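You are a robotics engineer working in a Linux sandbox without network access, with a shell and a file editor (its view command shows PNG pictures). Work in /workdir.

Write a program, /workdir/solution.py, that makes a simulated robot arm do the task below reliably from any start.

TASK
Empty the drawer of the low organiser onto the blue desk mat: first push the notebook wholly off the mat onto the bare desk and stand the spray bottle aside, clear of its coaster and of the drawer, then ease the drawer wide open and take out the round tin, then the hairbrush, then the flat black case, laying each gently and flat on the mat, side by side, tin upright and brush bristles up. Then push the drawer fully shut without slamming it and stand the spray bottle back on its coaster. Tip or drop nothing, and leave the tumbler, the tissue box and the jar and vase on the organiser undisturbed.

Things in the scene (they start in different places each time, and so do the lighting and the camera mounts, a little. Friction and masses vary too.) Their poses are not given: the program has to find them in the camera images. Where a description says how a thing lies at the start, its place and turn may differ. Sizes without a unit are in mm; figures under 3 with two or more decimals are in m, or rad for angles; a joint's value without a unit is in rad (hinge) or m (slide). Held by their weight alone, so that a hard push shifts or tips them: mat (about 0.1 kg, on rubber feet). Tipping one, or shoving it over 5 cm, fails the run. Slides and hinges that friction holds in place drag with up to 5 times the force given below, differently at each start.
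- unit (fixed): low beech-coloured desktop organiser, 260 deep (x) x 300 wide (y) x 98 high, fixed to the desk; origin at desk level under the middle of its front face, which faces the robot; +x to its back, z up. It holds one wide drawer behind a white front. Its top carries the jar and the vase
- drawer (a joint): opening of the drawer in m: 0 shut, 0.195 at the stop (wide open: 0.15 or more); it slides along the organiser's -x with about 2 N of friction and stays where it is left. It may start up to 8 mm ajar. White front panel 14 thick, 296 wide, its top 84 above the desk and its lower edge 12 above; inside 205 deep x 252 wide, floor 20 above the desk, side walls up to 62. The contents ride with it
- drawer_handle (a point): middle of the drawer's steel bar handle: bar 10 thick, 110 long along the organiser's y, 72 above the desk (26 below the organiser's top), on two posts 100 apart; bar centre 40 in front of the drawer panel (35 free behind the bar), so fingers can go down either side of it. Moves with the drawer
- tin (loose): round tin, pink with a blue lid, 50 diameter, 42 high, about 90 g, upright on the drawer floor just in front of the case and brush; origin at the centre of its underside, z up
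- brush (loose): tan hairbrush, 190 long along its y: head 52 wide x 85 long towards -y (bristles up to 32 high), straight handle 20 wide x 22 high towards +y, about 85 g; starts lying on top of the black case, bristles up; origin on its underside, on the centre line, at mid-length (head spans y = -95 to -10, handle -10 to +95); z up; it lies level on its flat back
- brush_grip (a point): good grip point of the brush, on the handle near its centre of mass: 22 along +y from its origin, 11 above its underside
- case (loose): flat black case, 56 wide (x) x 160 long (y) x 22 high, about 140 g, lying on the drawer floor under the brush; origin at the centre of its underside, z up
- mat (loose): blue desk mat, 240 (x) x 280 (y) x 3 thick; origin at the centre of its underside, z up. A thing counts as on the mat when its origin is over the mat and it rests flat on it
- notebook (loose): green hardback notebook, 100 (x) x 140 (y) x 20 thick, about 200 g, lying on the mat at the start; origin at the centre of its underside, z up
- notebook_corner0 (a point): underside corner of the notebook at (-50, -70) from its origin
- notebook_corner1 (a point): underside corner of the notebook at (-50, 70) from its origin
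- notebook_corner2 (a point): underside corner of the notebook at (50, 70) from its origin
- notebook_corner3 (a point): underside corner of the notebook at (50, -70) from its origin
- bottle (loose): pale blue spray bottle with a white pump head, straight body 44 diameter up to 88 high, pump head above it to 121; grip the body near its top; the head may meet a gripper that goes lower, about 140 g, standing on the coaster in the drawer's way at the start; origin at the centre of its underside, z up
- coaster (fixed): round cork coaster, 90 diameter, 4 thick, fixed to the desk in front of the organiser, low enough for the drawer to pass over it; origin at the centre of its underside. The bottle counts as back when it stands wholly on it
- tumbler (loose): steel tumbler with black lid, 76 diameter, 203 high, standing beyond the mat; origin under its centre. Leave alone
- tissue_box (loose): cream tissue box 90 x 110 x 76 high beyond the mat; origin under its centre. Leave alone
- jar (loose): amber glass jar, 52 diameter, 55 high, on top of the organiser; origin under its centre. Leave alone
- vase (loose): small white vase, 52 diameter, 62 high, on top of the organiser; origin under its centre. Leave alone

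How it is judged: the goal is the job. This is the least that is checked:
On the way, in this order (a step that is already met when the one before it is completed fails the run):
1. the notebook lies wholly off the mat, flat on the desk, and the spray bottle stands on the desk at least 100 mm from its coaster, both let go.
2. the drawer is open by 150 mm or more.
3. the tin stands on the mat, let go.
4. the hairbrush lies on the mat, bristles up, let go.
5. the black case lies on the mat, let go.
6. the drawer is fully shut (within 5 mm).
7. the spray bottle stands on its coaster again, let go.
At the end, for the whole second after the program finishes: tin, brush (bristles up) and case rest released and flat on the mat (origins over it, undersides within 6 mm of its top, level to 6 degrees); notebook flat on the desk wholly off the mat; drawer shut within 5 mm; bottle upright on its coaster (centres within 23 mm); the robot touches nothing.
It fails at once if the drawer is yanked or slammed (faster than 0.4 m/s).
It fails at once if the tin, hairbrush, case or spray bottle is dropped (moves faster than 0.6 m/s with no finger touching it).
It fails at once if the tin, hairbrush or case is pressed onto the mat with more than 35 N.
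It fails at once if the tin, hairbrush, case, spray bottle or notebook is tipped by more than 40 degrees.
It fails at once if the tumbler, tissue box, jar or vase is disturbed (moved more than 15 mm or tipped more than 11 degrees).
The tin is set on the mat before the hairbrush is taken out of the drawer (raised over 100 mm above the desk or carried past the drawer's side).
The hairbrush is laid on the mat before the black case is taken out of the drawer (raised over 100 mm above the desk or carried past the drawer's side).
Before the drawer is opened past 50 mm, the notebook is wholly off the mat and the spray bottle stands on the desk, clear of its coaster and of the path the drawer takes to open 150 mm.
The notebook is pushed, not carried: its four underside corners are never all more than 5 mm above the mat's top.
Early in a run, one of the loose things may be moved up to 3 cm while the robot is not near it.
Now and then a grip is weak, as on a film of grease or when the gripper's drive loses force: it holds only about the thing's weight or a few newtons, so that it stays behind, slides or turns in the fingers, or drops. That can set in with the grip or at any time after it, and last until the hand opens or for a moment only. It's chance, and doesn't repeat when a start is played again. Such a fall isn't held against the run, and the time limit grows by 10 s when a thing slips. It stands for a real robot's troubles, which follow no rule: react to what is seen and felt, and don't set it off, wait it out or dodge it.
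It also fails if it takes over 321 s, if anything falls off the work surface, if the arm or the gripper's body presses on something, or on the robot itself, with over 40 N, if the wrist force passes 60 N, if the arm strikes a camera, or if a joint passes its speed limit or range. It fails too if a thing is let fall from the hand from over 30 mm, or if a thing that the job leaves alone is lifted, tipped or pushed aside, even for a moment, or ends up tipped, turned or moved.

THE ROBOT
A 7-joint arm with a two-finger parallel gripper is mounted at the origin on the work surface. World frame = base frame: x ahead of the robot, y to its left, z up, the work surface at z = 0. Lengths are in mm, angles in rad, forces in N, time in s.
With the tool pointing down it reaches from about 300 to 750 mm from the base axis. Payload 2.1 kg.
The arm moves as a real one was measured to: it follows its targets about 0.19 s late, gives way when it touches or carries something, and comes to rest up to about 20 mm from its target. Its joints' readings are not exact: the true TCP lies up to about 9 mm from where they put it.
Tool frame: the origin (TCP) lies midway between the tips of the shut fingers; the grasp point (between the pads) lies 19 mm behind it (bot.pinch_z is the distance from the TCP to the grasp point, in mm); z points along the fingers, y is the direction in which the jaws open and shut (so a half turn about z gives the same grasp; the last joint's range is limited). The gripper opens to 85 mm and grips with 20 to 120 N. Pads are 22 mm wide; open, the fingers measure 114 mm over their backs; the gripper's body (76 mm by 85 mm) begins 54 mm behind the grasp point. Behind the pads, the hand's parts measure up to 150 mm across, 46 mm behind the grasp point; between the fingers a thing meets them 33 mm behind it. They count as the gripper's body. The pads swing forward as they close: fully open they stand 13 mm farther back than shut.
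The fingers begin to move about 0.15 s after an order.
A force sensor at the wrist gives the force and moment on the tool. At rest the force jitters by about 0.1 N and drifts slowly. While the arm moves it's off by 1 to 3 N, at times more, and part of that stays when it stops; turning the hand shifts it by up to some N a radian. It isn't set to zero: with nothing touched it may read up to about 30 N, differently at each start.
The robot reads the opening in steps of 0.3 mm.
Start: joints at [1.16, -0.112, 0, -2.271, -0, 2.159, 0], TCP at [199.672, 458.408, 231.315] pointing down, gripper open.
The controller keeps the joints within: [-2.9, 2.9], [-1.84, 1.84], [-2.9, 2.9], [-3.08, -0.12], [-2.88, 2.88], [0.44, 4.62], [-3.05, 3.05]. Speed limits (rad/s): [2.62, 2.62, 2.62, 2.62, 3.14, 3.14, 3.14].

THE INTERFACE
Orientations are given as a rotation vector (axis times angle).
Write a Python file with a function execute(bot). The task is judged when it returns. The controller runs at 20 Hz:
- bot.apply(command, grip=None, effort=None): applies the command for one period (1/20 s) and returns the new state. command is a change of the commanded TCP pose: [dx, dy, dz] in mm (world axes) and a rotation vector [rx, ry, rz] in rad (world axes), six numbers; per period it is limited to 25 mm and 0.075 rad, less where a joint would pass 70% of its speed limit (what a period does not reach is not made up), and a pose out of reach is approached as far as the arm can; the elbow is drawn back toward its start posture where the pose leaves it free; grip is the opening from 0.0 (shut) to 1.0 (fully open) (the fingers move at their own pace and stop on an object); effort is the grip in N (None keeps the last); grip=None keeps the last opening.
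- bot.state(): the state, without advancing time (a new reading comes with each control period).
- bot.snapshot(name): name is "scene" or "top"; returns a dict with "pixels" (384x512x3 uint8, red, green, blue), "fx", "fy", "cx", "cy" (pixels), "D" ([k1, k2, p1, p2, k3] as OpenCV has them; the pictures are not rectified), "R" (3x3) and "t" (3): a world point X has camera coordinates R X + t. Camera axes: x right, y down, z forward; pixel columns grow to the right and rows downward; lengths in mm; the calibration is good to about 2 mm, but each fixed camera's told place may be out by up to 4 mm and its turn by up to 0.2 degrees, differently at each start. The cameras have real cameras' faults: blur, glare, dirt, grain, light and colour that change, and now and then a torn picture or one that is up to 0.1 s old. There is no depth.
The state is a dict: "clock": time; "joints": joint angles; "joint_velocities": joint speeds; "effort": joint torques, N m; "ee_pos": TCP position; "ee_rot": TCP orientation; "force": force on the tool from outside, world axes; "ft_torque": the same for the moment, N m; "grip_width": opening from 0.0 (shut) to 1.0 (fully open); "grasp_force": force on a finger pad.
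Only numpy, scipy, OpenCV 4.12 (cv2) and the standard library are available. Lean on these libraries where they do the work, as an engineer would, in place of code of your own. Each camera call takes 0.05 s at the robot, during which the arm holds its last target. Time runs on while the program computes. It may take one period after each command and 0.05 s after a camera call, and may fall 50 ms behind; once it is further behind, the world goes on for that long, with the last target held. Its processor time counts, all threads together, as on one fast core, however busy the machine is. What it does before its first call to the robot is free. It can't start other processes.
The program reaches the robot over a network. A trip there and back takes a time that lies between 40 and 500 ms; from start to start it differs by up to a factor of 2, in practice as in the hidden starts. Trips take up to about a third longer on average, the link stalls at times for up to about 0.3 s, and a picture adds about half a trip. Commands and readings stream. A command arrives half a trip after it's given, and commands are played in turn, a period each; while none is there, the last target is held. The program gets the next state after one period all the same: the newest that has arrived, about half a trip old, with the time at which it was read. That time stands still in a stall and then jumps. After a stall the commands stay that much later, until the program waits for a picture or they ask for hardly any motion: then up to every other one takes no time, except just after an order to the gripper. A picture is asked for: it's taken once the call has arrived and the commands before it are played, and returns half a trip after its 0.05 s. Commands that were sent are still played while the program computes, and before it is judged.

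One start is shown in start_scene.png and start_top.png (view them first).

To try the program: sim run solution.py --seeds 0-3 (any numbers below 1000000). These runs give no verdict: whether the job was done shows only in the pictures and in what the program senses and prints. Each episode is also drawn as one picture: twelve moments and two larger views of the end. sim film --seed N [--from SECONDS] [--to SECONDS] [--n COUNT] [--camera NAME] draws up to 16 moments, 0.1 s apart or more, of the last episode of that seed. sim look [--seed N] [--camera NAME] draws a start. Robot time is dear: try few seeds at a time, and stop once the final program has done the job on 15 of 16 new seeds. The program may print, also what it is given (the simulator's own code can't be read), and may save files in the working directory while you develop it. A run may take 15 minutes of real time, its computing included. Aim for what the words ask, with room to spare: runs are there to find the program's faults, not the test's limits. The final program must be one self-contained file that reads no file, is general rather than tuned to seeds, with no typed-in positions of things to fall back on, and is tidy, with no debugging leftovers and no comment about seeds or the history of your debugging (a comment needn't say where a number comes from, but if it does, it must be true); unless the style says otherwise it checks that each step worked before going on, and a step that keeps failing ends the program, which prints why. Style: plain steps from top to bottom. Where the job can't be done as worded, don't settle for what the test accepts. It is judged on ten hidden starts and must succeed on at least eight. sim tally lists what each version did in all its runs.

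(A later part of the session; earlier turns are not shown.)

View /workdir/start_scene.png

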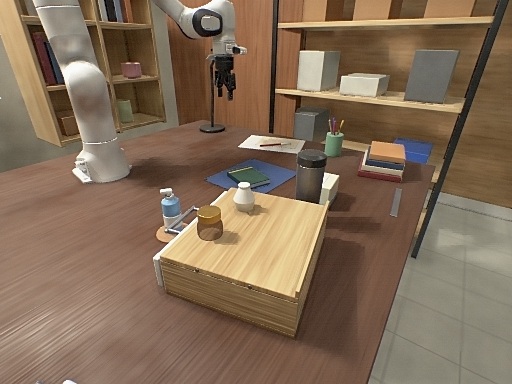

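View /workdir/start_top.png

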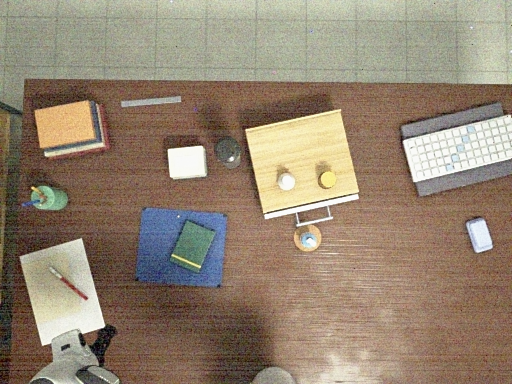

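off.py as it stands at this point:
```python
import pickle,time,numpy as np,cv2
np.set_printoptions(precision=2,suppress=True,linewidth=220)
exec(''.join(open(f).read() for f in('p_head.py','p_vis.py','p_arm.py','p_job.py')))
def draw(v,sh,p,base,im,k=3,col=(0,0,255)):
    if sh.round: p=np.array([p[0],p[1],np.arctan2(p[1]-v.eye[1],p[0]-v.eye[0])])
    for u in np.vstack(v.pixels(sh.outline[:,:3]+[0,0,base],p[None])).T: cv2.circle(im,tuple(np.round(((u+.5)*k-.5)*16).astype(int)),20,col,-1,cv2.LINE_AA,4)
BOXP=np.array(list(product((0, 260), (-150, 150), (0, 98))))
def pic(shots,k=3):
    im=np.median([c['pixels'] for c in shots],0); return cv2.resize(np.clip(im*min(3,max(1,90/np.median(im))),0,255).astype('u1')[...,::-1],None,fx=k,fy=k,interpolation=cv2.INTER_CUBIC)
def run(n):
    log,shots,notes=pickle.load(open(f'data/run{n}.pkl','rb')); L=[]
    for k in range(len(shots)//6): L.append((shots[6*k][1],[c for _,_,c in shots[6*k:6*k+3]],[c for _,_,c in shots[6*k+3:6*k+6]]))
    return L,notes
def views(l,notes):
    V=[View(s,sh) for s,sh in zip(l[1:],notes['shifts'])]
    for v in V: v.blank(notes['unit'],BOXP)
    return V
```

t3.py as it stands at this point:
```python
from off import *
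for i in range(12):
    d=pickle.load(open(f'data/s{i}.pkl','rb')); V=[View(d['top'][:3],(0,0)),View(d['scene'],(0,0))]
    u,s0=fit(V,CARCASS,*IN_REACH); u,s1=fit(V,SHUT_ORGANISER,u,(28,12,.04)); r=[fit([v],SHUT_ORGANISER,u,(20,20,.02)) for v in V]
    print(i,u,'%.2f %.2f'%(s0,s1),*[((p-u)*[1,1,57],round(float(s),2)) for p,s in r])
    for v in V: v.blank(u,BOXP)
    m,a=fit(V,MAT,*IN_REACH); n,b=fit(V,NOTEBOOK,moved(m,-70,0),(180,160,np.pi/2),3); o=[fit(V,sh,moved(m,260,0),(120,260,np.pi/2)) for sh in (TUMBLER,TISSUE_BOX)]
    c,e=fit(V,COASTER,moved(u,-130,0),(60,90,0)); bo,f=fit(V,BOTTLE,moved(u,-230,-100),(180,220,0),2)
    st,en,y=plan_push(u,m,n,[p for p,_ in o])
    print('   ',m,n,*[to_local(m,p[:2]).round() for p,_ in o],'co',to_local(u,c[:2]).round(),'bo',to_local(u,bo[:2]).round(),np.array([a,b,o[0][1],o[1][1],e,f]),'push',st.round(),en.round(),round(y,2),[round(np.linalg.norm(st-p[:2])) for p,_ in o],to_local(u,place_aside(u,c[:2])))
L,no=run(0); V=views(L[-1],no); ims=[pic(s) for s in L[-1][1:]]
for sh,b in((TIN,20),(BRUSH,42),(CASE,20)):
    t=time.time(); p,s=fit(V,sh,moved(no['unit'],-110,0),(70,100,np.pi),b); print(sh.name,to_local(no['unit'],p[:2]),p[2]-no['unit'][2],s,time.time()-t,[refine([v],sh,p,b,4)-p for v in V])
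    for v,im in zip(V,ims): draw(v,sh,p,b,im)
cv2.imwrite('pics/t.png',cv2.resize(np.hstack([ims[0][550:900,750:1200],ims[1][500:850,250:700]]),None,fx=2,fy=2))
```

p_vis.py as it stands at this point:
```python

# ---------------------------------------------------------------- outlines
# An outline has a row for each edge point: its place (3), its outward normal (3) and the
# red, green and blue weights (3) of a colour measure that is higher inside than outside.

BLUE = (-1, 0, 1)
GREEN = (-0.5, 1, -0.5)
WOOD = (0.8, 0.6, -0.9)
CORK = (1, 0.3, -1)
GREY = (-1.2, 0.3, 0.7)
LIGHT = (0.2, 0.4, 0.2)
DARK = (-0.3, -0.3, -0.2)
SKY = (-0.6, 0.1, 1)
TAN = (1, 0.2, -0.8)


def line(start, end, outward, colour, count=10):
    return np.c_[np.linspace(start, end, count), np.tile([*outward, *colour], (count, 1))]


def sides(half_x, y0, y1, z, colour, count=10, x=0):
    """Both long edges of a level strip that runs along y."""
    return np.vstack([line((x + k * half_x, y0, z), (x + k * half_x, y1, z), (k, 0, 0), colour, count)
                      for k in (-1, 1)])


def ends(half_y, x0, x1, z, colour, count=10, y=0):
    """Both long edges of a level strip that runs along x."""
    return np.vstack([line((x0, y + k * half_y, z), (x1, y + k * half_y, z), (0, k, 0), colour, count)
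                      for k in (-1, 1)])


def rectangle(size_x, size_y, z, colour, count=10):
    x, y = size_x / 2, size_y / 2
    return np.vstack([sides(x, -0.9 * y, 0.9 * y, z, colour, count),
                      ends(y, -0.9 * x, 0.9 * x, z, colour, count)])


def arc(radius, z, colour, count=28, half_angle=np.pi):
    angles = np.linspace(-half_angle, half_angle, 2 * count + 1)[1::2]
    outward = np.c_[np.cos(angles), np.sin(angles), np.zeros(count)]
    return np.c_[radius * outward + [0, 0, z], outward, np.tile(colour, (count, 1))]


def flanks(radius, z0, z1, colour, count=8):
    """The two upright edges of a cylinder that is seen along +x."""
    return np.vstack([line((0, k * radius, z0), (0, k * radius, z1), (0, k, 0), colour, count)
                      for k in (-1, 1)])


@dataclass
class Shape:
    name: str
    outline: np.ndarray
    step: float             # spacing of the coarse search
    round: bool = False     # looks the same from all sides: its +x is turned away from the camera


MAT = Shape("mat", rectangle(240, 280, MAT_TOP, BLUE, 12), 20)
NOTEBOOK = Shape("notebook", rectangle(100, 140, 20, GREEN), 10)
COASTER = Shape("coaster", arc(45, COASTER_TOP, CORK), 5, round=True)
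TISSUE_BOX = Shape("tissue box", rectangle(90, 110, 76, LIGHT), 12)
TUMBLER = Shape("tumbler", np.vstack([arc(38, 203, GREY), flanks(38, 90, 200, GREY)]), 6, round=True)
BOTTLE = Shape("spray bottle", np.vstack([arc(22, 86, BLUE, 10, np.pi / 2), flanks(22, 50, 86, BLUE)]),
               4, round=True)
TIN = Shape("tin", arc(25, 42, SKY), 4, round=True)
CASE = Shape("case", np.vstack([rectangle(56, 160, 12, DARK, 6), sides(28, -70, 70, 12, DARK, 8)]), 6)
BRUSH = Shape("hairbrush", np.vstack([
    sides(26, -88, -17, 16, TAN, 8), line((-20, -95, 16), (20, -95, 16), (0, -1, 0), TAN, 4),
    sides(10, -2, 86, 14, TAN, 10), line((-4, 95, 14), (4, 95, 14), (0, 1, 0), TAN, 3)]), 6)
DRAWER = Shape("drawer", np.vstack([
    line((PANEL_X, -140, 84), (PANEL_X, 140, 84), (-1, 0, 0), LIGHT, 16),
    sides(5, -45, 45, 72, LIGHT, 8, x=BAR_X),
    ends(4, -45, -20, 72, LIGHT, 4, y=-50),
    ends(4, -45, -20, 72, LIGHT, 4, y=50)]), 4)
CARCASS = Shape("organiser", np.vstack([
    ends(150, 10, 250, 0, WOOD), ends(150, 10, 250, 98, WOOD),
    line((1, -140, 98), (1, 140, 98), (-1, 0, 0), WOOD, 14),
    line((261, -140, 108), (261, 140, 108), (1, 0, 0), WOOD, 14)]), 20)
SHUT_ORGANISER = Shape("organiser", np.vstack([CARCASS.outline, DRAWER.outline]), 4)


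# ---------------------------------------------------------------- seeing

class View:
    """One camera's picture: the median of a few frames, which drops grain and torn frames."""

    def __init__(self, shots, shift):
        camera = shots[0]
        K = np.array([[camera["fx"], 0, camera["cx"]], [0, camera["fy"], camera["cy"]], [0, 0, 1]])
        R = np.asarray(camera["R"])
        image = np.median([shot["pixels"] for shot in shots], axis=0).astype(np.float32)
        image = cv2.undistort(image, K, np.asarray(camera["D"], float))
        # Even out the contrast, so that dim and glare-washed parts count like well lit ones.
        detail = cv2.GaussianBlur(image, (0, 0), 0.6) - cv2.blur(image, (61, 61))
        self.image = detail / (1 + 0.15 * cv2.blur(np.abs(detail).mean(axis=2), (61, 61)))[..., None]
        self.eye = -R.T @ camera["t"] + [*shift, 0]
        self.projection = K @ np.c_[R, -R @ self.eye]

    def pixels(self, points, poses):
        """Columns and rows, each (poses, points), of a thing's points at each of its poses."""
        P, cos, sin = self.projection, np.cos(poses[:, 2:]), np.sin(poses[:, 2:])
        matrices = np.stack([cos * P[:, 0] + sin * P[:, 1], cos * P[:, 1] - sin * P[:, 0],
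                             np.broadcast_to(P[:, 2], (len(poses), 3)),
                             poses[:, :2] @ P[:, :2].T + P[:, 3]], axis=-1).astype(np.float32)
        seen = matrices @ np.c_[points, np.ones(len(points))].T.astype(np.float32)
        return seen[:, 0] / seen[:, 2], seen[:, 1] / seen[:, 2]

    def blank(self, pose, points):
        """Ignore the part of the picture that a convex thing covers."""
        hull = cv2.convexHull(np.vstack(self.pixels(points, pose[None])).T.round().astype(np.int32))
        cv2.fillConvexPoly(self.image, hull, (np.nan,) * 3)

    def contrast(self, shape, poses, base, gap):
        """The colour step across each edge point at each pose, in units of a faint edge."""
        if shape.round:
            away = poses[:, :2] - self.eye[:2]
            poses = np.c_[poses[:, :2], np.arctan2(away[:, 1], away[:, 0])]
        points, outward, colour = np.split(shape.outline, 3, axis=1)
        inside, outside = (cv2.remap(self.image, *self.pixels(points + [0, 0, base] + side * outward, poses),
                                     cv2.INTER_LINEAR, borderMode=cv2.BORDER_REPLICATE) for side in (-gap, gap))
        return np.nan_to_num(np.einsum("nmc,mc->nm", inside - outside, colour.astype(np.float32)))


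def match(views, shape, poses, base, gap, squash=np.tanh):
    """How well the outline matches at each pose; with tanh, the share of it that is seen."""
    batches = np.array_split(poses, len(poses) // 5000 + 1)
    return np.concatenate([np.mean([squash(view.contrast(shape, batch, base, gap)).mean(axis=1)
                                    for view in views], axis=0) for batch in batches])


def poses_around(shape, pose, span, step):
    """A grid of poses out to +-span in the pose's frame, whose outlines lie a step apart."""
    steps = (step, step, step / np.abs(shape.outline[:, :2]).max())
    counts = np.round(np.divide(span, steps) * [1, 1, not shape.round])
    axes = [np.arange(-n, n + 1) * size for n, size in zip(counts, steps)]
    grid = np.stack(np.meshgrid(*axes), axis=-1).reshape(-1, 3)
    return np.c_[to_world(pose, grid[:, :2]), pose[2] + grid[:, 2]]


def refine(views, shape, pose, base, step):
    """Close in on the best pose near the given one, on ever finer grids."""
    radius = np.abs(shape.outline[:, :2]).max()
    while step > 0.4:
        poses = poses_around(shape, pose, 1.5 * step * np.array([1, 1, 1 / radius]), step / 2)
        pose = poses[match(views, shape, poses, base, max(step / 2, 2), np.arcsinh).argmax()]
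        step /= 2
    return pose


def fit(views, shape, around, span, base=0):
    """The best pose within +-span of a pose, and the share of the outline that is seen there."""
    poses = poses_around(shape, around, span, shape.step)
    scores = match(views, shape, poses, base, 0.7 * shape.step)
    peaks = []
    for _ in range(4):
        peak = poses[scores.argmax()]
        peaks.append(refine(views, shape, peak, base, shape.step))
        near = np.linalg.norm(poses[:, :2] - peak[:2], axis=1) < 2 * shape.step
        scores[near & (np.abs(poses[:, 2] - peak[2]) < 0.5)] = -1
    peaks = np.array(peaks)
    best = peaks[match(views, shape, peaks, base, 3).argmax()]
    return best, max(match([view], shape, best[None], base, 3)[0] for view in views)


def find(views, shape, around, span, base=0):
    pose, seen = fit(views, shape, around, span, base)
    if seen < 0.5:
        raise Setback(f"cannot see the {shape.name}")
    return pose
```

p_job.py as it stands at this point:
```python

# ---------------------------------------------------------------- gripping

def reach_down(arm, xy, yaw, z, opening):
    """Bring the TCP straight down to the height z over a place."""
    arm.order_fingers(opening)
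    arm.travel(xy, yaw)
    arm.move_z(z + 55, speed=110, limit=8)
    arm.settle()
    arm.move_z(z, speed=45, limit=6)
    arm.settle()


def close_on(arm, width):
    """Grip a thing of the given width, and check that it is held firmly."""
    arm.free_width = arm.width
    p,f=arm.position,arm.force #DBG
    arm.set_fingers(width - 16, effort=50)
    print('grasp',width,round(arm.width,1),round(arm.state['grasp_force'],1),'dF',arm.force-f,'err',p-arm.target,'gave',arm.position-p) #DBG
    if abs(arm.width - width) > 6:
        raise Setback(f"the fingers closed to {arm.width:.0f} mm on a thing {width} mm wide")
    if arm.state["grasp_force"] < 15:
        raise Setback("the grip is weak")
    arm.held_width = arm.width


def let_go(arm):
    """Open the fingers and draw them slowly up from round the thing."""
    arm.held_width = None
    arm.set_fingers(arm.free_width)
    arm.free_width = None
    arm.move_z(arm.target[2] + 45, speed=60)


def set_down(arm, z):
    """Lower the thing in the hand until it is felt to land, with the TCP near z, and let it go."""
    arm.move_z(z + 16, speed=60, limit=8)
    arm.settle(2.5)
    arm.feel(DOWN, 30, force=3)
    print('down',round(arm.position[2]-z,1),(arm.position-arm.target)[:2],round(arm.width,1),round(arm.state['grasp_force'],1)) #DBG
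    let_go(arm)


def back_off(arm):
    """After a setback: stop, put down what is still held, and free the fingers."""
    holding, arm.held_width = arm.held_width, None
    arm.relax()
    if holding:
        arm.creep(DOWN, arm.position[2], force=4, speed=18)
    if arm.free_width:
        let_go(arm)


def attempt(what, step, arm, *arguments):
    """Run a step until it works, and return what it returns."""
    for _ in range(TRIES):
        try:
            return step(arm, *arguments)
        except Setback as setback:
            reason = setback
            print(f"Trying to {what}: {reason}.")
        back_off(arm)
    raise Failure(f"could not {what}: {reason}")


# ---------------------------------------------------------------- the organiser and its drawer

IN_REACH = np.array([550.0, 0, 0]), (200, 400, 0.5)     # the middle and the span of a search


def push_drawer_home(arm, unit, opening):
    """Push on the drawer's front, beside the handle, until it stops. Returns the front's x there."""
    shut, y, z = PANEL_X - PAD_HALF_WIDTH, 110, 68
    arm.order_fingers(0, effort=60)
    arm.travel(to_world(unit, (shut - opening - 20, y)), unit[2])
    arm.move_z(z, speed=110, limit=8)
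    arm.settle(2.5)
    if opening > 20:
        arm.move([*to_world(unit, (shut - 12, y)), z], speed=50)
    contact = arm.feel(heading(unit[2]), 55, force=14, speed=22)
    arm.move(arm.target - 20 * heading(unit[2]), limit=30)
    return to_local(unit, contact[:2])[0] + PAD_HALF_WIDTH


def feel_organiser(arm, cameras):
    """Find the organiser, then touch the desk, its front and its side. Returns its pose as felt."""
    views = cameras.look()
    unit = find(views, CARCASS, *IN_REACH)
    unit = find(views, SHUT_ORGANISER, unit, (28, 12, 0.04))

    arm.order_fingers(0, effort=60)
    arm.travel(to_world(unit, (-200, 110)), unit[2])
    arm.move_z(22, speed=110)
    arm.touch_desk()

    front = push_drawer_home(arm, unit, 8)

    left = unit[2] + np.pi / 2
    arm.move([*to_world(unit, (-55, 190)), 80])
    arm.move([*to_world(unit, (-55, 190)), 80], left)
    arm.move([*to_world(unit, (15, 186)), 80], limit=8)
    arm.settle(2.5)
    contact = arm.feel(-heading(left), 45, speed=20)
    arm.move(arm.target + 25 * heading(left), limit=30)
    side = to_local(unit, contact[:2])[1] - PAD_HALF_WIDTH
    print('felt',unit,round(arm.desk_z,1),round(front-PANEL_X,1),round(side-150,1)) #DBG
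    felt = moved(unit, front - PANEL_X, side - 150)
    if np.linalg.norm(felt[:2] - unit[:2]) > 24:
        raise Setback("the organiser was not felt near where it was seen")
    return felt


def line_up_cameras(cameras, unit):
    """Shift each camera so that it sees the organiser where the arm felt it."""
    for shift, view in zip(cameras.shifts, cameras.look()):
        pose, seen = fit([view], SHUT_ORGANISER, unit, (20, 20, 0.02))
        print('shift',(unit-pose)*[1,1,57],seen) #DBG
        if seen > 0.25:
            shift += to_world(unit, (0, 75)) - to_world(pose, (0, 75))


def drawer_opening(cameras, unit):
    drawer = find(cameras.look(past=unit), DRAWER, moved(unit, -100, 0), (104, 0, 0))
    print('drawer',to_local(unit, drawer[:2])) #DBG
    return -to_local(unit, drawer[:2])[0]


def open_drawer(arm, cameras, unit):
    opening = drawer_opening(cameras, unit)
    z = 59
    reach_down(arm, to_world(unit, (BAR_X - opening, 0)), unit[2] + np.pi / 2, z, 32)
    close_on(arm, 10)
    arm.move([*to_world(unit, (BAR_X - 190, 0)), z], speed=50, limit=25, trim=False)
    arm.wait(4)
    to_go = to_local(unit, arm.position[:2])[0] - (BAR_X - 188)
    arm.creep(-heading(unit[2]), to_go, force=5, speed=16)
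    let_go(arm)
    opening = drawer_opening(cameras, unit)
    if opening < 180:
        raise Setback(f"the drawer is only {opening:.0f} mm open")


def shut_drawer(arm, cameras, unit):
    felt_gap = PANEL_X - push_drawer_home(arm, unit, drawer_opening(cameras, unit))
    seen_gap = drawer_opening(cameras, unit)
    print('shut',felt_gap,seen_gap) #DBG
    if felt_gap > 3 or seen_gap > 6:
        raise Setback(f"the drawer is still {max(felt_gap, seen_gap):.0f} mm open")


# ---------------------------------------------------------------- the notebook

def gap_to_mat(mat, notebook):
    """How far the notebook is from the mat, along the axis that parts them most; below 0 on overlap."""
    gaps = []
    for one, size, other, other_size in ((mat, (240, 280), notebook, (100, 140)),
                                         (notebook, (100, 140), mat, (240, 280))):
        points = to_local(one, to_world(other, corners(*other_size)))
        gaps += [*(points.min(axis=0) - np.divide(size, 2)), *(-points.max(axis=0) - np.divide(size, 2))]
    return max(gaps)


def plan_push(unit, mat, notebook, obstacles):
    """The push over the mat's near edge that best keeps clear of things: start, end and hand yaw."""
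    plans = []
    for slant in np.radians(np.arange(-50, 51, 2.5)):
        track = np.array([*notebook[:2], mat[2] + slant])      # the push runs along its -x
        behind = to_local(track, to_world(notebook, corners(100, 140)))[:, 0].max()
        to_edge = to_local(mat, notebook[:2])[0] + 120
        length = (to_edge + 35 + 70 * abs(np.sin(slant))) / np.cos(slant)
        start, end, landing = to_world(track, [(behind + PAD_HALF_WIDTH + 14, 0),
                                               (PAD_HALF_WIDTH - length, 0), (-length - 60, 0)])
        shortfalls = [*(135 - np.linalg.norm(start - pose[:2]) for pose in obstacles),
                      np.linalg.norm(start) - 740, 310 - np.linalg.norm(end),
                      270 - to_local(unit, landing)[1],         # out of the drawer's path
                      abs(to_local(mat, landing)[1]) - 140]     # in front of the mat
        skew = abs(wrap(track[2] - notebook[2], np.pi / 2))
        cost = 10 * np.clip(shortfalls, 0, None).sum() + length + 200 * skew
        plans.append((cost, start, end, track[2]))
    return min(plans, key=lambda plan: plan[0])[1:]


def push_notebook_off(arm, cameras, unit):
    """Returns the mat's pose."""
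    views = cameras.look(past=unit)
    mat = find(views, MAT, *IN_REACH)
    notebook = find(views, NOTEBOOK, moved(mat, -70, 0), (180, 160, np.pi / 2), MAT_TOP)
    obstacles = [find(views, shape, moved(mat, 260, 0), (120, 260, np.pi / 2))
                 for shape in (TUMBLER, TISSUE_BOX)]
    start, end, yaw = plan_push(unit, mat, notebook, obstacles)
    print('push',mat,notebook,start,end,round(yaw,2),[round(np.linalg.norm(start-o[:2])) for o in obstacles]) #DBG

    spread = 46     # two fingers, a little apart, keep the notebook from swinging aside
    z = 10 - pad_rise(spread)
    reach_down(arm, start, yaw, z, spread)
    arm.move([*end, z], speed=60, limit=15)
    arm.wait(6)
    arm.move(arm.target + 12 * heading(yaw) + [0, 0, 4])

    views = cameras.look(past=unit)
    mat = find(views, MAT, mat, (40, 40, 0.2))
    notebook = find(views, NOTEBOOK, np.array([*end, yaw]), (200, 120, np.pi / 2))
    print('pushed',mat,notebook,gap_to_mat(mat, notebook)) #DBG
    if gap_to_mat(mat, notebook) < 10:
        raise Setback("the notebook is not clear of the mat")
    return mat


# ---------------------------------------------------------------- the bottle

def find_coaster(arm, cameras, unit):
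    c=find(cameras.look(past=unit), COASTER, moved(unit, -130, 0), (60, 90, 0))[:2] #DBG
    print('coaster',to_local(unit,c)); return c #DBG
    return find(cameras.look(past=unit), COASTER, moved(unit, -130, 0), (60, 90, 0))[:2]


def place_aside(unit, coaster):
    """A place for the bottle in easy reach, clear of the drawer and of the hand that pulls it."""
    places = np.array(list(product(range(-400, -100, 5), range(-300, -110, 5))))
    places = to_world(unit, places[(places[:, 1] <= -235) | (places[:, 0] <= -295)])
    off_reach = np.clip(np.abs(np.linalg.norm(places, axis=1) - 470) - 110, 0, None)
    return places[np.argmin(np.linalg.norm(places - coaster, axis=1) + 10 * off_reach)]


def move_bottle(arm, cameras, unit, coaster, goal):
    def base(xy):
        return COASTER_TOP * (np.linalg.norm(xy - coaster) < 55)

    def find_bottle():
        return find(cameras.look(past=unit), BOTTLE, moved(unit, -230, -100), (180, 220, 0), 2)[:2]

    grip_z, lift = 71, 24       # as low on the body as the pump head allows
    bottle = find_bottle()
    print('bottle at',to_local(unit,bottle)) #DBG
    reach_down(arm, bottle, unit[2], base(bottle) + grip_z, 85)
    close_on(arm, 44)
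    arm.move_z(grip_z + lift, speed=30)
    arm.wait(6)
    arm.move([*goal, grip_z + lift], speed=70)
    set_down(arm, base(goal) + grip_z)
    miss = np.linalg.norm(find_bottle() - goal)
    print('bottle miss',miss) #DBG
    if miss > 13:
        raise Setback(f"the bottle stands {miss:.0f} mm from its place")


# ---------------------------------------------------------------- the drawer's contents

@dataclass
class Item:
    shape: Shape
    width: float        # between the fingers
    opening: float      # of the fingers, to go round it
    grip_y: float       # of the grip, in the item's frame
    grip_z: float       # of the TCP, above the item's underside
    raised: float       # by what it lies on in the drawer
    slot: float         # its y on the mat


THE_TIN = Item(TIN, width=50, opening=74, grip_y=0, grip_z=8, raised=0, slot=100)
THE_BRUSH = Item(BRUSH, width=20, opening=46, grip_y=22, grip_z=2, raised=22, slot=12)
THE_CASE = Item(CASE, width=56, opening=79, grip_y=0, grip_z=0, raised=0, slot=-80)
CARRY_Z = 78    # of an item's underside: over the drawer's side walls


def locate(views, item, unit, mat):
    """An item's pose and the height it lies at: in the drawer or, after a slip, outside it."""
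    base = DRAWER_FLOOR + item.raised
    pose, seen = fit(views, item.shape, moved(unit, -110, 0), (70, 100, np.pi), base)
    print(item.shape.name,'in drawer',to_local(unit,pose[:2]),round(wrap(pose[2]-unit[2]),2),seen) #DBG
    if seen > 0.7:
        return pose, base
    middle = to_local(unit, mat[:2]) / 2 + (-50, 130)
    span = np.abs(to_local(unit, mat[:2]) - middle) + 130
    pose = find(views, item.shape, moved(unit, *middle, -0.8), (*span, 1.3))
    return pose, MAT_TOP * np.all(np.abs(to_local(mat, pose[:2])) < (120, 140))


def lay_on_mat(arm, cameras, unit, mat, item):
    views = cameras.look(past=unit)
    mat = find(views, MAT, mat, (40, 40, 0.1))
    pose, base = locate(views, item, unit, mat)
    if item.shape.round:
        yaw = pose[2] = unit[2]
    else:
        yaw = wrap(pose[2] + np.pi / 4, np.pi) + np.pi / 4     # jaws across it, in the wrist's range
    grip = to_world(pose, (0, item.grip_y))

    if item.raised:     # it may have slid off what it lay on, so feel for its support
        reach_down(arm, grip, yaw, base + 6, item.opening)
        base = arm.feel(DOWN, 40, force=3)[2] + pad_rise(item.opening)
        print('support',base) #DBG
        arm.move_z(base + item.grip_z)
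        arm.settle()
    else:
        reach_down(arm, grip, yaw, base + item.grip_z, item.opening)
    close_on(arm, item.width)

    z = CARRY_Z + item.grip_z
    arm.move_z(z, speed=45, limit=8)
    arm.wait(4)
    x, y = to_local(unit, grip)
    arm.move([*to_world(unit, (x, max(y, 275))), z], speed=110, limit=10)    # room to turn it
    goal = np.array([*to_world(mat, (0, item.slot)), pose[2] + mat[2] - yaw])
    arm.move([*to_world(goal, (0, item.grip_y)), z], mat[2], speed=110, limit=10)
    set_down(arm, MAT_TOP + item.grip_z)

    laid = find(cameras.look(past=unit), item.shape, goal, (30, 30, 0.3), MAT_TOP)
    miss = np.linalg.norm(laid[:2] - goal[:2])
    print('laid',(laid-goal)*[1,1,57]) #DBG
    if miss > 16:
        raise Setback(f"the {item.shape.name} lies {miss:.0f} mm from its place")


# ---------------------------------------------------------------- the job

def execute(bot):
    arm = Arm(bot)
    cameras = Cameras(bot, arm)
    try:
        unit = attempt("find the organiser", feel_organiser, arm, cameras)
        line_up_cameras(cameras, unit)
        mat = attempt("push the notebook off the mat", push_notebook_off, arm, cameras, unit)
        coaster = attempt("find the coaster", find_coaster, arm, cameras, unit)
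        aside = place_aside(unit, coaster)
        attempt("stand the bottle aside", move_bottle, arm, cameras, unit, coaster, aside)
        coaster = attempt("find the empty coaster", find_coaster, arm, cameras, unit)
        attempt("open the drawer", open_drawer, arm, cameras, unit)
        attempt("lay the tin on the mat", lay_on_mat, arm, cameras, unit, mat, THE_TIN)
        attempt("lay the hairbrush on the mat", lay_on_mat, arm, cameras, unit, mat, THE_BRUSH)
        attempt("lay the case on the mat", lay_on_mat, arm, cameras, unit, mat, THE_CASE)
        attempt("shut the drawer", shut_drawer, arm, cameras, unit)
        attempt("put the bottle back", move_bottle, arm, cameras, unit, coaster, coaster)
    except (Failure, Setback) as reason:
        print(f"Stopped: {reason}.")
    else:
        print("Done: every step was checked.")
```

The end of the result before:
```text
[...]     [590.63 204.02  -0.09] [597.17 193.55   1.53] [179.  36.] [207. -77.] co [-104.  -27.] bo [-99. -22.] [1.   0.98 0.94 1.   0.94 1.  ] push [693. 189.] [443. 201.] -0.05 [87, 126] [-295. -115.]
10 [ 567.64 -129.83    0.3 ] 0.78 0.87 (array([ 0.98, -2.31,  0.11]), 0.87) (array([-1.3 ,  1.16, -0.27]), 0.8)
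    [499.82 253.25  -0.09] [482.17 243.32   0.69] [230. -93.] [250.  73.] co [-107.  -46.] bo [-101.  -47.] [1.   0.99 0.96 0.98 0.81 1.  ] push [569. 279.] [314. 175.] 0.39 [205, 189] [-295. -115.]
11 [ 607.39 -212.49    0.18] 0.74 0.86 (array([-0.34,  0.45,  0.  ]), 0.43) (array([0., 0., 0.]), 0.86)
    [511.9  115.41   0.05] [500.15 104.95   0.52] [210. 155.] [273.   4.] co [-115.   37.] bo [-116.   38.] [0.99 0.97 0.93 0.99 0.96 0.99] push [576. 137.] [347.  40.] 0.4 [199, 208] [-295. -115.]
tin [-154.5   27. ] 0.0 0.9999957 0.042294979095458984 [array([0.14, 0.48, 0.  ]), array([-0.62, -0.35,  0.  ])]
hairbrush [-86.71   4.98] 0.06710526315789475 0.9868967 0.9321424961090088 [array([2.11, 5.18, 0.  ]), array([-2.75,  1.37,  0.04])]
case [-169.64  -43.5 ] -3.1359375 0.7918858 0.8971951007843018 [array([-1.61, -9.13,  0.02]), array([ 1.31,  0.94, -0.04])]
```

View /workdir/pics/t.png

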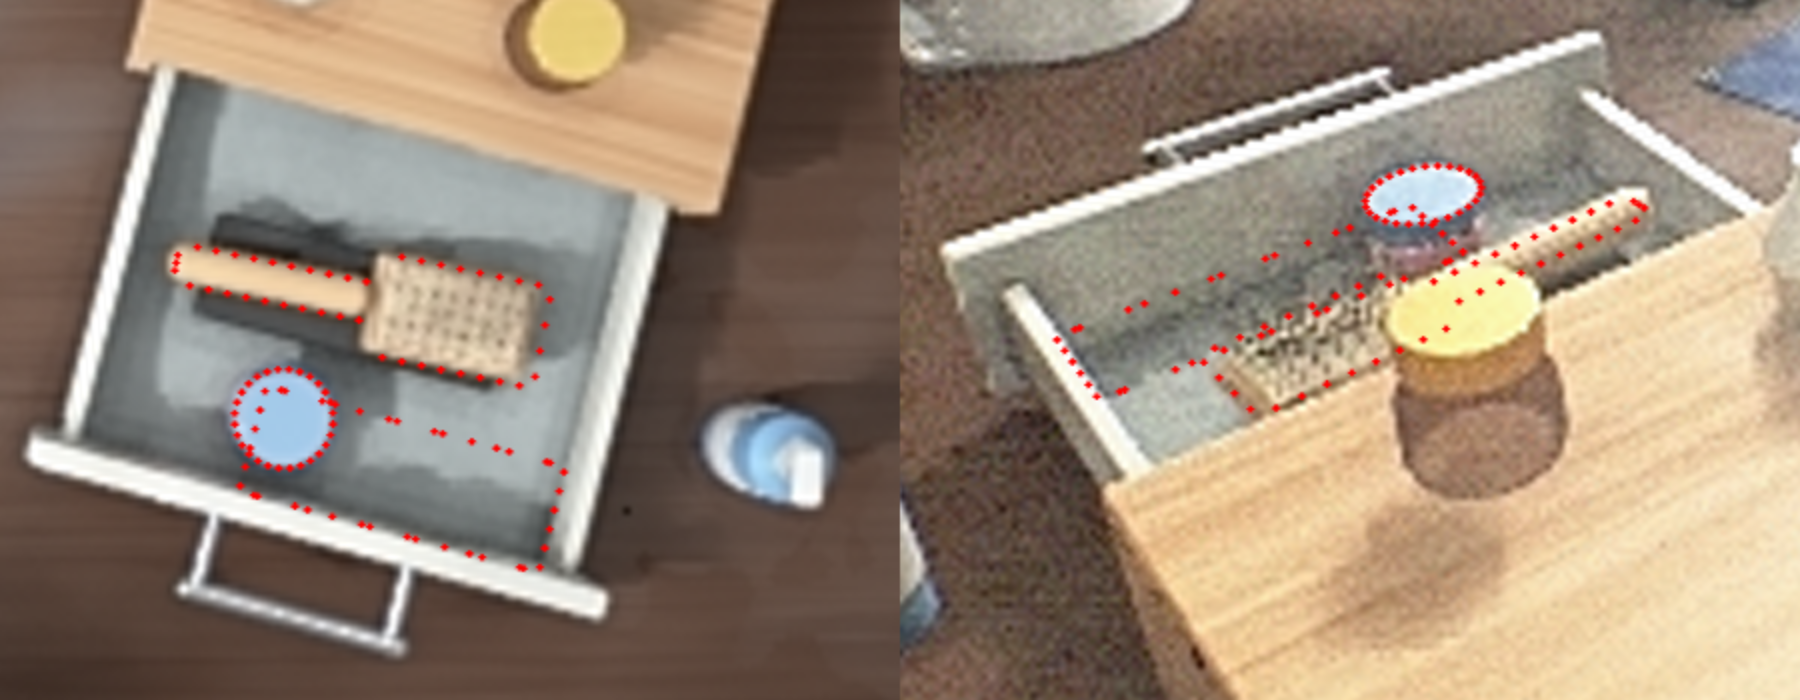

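```bash
cd /workdir; cat > t4.py <<'E'
from off import *
for i in (1,5):
    d=pickle.load(open(f'data/s{i}.pkl','rb')); V=[View(d['top'][:3],(0,0)),View(d['scene'],(0,0))]
    m,a=fit(V,MAT,*IN_REACH)
    for W in (V,V[:1]):
        p,s=fit(W,TISSUE_BOX,moved(m,260,0),(120,260,np.pi/2)); print(p,s,[(match([v],TISSUE_BOX,p[None],0,3),match([v],TISSUE_BOX,p[None],0,8),match([v],TISSUE_BOX,p[None],0,3,np.arcsinh)) for v in V])
E
python3 t4.py
```

```text
[786.15 154.99  -0.35] 0.99926835 [(array([1.], dtype=float32), array([1.], dtype=float32), array([2.63], dtype=float32)), (array([0.14], dtype=float32), array([0.91], dtype=float32), array([0.23], dtype=float32))]
[785.22 158.19  -0.31] 0.99990594 [(array([1.], dtype=float32), array([1.], dtype=float32), array([2.93], dtype=float32)), (array([-0.41], dtype=float32), array([0.48], dtype=float32), array([-0.48], dtype=float32))]
[766.08 293.49  -0.24] 0.95129645 [(array([0.95], dtype=float32), array([1.], dtype=float32), array([2.58], dtype=float32)), (array([0.26], dtype=float32), array([0.15], dtype=float32), array([0.66], dtype=float32))]
[763.71 294.57  -0.27] 0.99992007 [(array([1.], dtype=float32), array([1.], dtype=float32), array([2.8], dtype=float32)), (array([0.15], dtype=float32), array([0.11], dtype=float32), array([0.38], dtype=float32))]
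```

```bash
cd /workdir; python3 - <<'E'
s=open('p_vis.py').read()
a=s.index('def match('); b=s.index('def poses_around')
s=s[:a]+'''def share_seen(view, shape, poses, base, gap=3, squash=np.tanh):
    """The share of the outline that shows at each pose."""
    batches = np.array_split(poses, len(poses) // 5000 + 1)
    return np.concatenate([squash(view.contrast(shape, batch, base, gap)).mean(axis=1) for batch in batches])


def match(views, *arguments):
    """A score over both views, in which one clear view outweighs two vague ones."""
    return sum(np.clip(share_seen(view, *arguments), 0, None) ** 2 for view in views)


'''+s[b:]
s=s.replace("match(views, shape, peaks, base, 3)","match(views, shape, peaks, base)").replace("max(match([view], shape, best[None], base, 3)[0] for view in views)","max(share_seen(view, shape, best[None], base)[0] for view in views)")
s=s.replace("1 + 0.15 * cv2.blur","1 + 0.3 * cv2.blur")
s=s.replace("    sides(10, -2, 86, 14, TAN, 10), line((-4, 95, 14), (4, 95, 14), (0, 1, 0), TAN, 3)]), 6)","    line((-23, -10, 16), (-15, -10, 16), (0, 1, 0), TAN, 2), line((15, -10, 16), (23, -10, 16), (0, 1, 0), TAN, 2),\n    sides(10, -2, 86, 14, TAN, 10), line((-4, 95, 14), (4, 95, 14), (0, 1, 0), TAN, 3)]), 6)")
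open('p_vis.py','w').write(s)
s=open('p_job.py').read()
a=s.index('def plan_push('); b=s.index('def push_notebook_off')
s=s[:a]+'''def plan_push(unit, mat, notebook, obstacles):
    """The next push, as its start, end and hand yaw.

    That is the best push over the mat's near edge or, where things stand too close behind
    the notebook for that, a nudge that makes room for one.
    """
    def penalty(*shortfalls):
        return 10 * sum(max(shortfall, 0) for shortfall in shortfalls)

    def push(pose, slant, length):
        track = np.array([*pose[:2], mat[2] + slant])       # the push runs along its -x
        behind = to_local(track, to_world(pose, corners(100, 140)))[:, 0].max() + PAD_HALF_WIDTH
        start, end = to_world(track, [(behind + 14, 0), (behind - length, 0)])
        cost = length + 200 * abs(wrap(track[2] - pose[2], np.pi / 2)) + penalty(
            *(135 - np.linalg.norm(start - obstacle[:2]) for obstacle in obstacles),
            205 - to_local(unit, start)[1], np.linalg.norm(start) - 740, 310 - np.linalg.norm(end))
        return cost, np.array([*to_world(track, (-length, 0)), pose[2]]), (start, end, track[2])

    def pushes_off(pose):
        for slant in np.radians(np.arange(-50, 51, 4)):
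            trailing = to_local(mat, to_world(pose, corners(100, 140)))[:, 0].max()
            length = (trailing + 120 + 40 + 35 * abs(np.sin(slant))) / np.cos(slant)
            cost, landing, plan = push(pose, slant, length)
            yield cost + penalty(270 - to_local(unit, landing[:2])[1],          # out of the drawer's path
                                 abs(to_local(mat, landing[:2])[1]) - 140), plan    # in front of the mat

    options = list(pushes_off(notebook))
    for slant, length in product(np.radians(np.arange(-90, 91, 15)), (50, 90)):
        cost, landing, plan = push(notebook, slant, length)
        options.append((150 + cost + min(later for later, _ in pushes_off(landing)), plan))
    return min(options, key=lambda option: option[0])[1]


'''+s[b:]
open('p_job.py','w').write(s)
E
OMP_NUM_THREADS=1 python3 t3.py
```

```text
0 [ 572.34 -152.9    -0.27] 0.82 0.83 (array([0.37, 0.42, 0.16]), 0.83) (array([-13.86,   3.35,  -0.6 ]), 0.52)
    [507.65 285.21  -0.01] [515.12 307.92  -0.07] [266. -50.] [ 236. -200.] co [-111.  -24.] bo [-118.  -23.] [1.   0.91 0.96 1.   0.99 1.  ] push [592. 305.] [355. 315.] -0.04 [195, 267] [-110. -235.]
1 [ 610.64 -211.93    0.09] 0.81 0.86 (array([-2.59,  8.27,  0.22]), 0.89) (array([ 0.72,  0.32, -0.11]), 0.85)
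    [509.22 169.82  -0.11] [481.64 138.09   0.02] [220. 157.] [284.   4.] co [-117.  -27.] bo [-121.  -33.] [1.   0.95 0.87 1.   0.78 0.99] push [558. 138.] [345. 139.] -0.0 [249, 233] [-295. -115.]
2 [ 653.3  -153.91   -0.04] 0.82 0.79 (array([7.77, 0.44, 0.11]), 0.88) (array([-0.26, -0.24,  0.  ]), 0.8)
    [549.17 283.12   0.  ] [520.36 230.04   0.16] [ 248. -140.] [216. -16.] co [-102.  -14.] bo [-103.   -7.] [1.   0.98 0.82 1.   1.   1.  ] push [595. 243.] [384. 206.] 0.18 [226, 171] [-295. -115.]
3 [ 618.35 -270.52    0.25] 0.76 0.83 (array([ 0.95, -3.11,  0.16]), 0.85) (array([-0.58,  1.92, -0.22]), 0.77)
    [554.41 117.17  -0.05] [530.23 114.29  -0.23] [205. 196.] [244. -20.] co [-112.   22.] bo [-103.   20.] [1.   0.96 0.98 1.   0.68 0.94] push [603.  97.] [388. 147.] -0.23 [263, 195] [-295. -115.]
4 [ 649.2  -191.38    0.28] 0.79 0.87 (array([-0.18,  0.74, -0.6 ]), 0.89) (array([-4.56,  2.98, -0.71]), 0.7)
    [476.45 160.    -0.  ] [471.37 183.43   1.66] [297.  86.] [315. -29.] co [-102.  -38.] bo [-98. -31.] [1.   0.96 0.88 1.   0.68 1.  ] push [567. 193.] [320. 168.] 0.1 [214, 233] [-295. -115.]
5 [ 596.68 -202.14    0.22] 0.80 0.84 (array([-0.05,  0.24, -0.05]), 0.83) (array([ 0.11, -0.49, -0.05]), 0.84)
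    [514.61 131.27   0.07] [462.54 138.93   0.14] [275. -52.] [261. 144.] co [-115.   21.] bo [-119.   26.] [1.   0.99 0.92 0.99 0.99 0.98] push [539. 147.] [362. 128.] 0.11 [258, 269] [-295. -115.]
6 [ 550.6  -181.42    0.07] 0.83 0.85 (array([-0.16, -1.26, -0.11]), 0.84) (array([ 0.73,  3.86, -0.33]), 0.59)
    [595.95 168.87   0.12] [608.55 157.27  -0.01] [ 195. -109.] [204.  74.] co [-118.   41.] bo [-121.   39.] [1.   0.92 0.91 0.99 0.75 0.99] push [685. 158.] [437. 155.] 0.01 [139, 151] [-295. -115.]
7 [ 552.73 -247.49    0.14] 0.81 0.86 (array([ 0.61, -2.69,  0.55]), 0.89) (array([-1.19,  0.86, -0.05]), 0.72)
    [564.51 190.68  -0.03] [570.97 142.99   0.01] [216.  53.] [218. -82.] co [-108.   12.] bo [-113.   15.] [1.   0.95 0.97 1.   0.62 1.  ] push [646. 143.] [410. 142.] 0.01 [165, 141] [-295. -115.]
8 [ 626.5  -163.14    0.  ] 0.82 0.85 (array([-0.25, -0.48,  0.16]), 0.84) (array([ 4.75, -0.  , -0.11]), 0.54)
    [399.71 211.25  -0.02] [444.75 261.     0.14] [329. -62.] [334.  96.] co [-110.   12.] bo [-114.   13.] [1.   0.95 0.91 0.99 0.79 1.  ] push [520. 273.] [235. 227.] 0.16 [244, 217] [-295. -115.]
9 [ 676.05 -170.57    0.12] 0.68 0.73 (array([ 0.89, -1.15,  0.38]), 0.71) (array([-11.94,   0.81,  -0.27]), 0.64)
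    [592.63 202.86  -0.09] [598.52 193.34  -1.61] [179.  37.] [205. -76.] co [-109.  -27.] bo [-105.  -22.] [1.   0.93 0.92 1.   0.85 0.98] push [631. 282.] [595. 184.] 1.22 [154, 235] [-295. -115.]
10 [ 567.77 -130.06    0.3 ] 0.81 0.88 (array([ 0.91, -2.07,  0.11]), 0.88) (array([-1.45,  1.64, -0.27]), 0.78)
    [500.14 253.22  -0.09] [481.97 242.41   0.69] [229. -94.] [250.  72.] co [-107.  -46.] bo [-101.  -47.] [1.   0.94 0.83 0.94 0.82 1.  ] push [570. 276.] [305. 174.] 0.37 [203, 187] [-295. -115.]
11 [ 607.88 -212.96    0.19] 0.74 0.83 (array([-0.57,  0.85,  0.05]), 0.38) (array([-0.05,  0.25,  0.05]), 0.83)
    [512.14 115.08   0.04] [499.82 105.07   0.55] [208. 157.] [274.   2.] co [-115.   38.] bo [-116.   38.] [0.98 0.9  0.93 1.   0.9  0.96] push [575. 139.] [329.  27.] 0.43 [198, 210] [-295. -115.]
tin [-154.5   27. ] 0.0 0.9988514 0.03689265251159668 [array([0.14, 0.48, 0.  ]), array([-0.62, -0.35,  0.  ])]
hairbrush [-86.16  11.07] 0.06710526315789472 0.9967867 0.6159830093383789 [array([ 0.04, -1.03,  0.  ]), array([-5.03, -4.31,  0.04])]
case [-169.63  -43.5 ] 0.004687500000000011 0.6897785 0.4522697925567627 [array([-1.08, -2.03, -0.01]), array([ 1.31,  0.94, -0.04])]
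```

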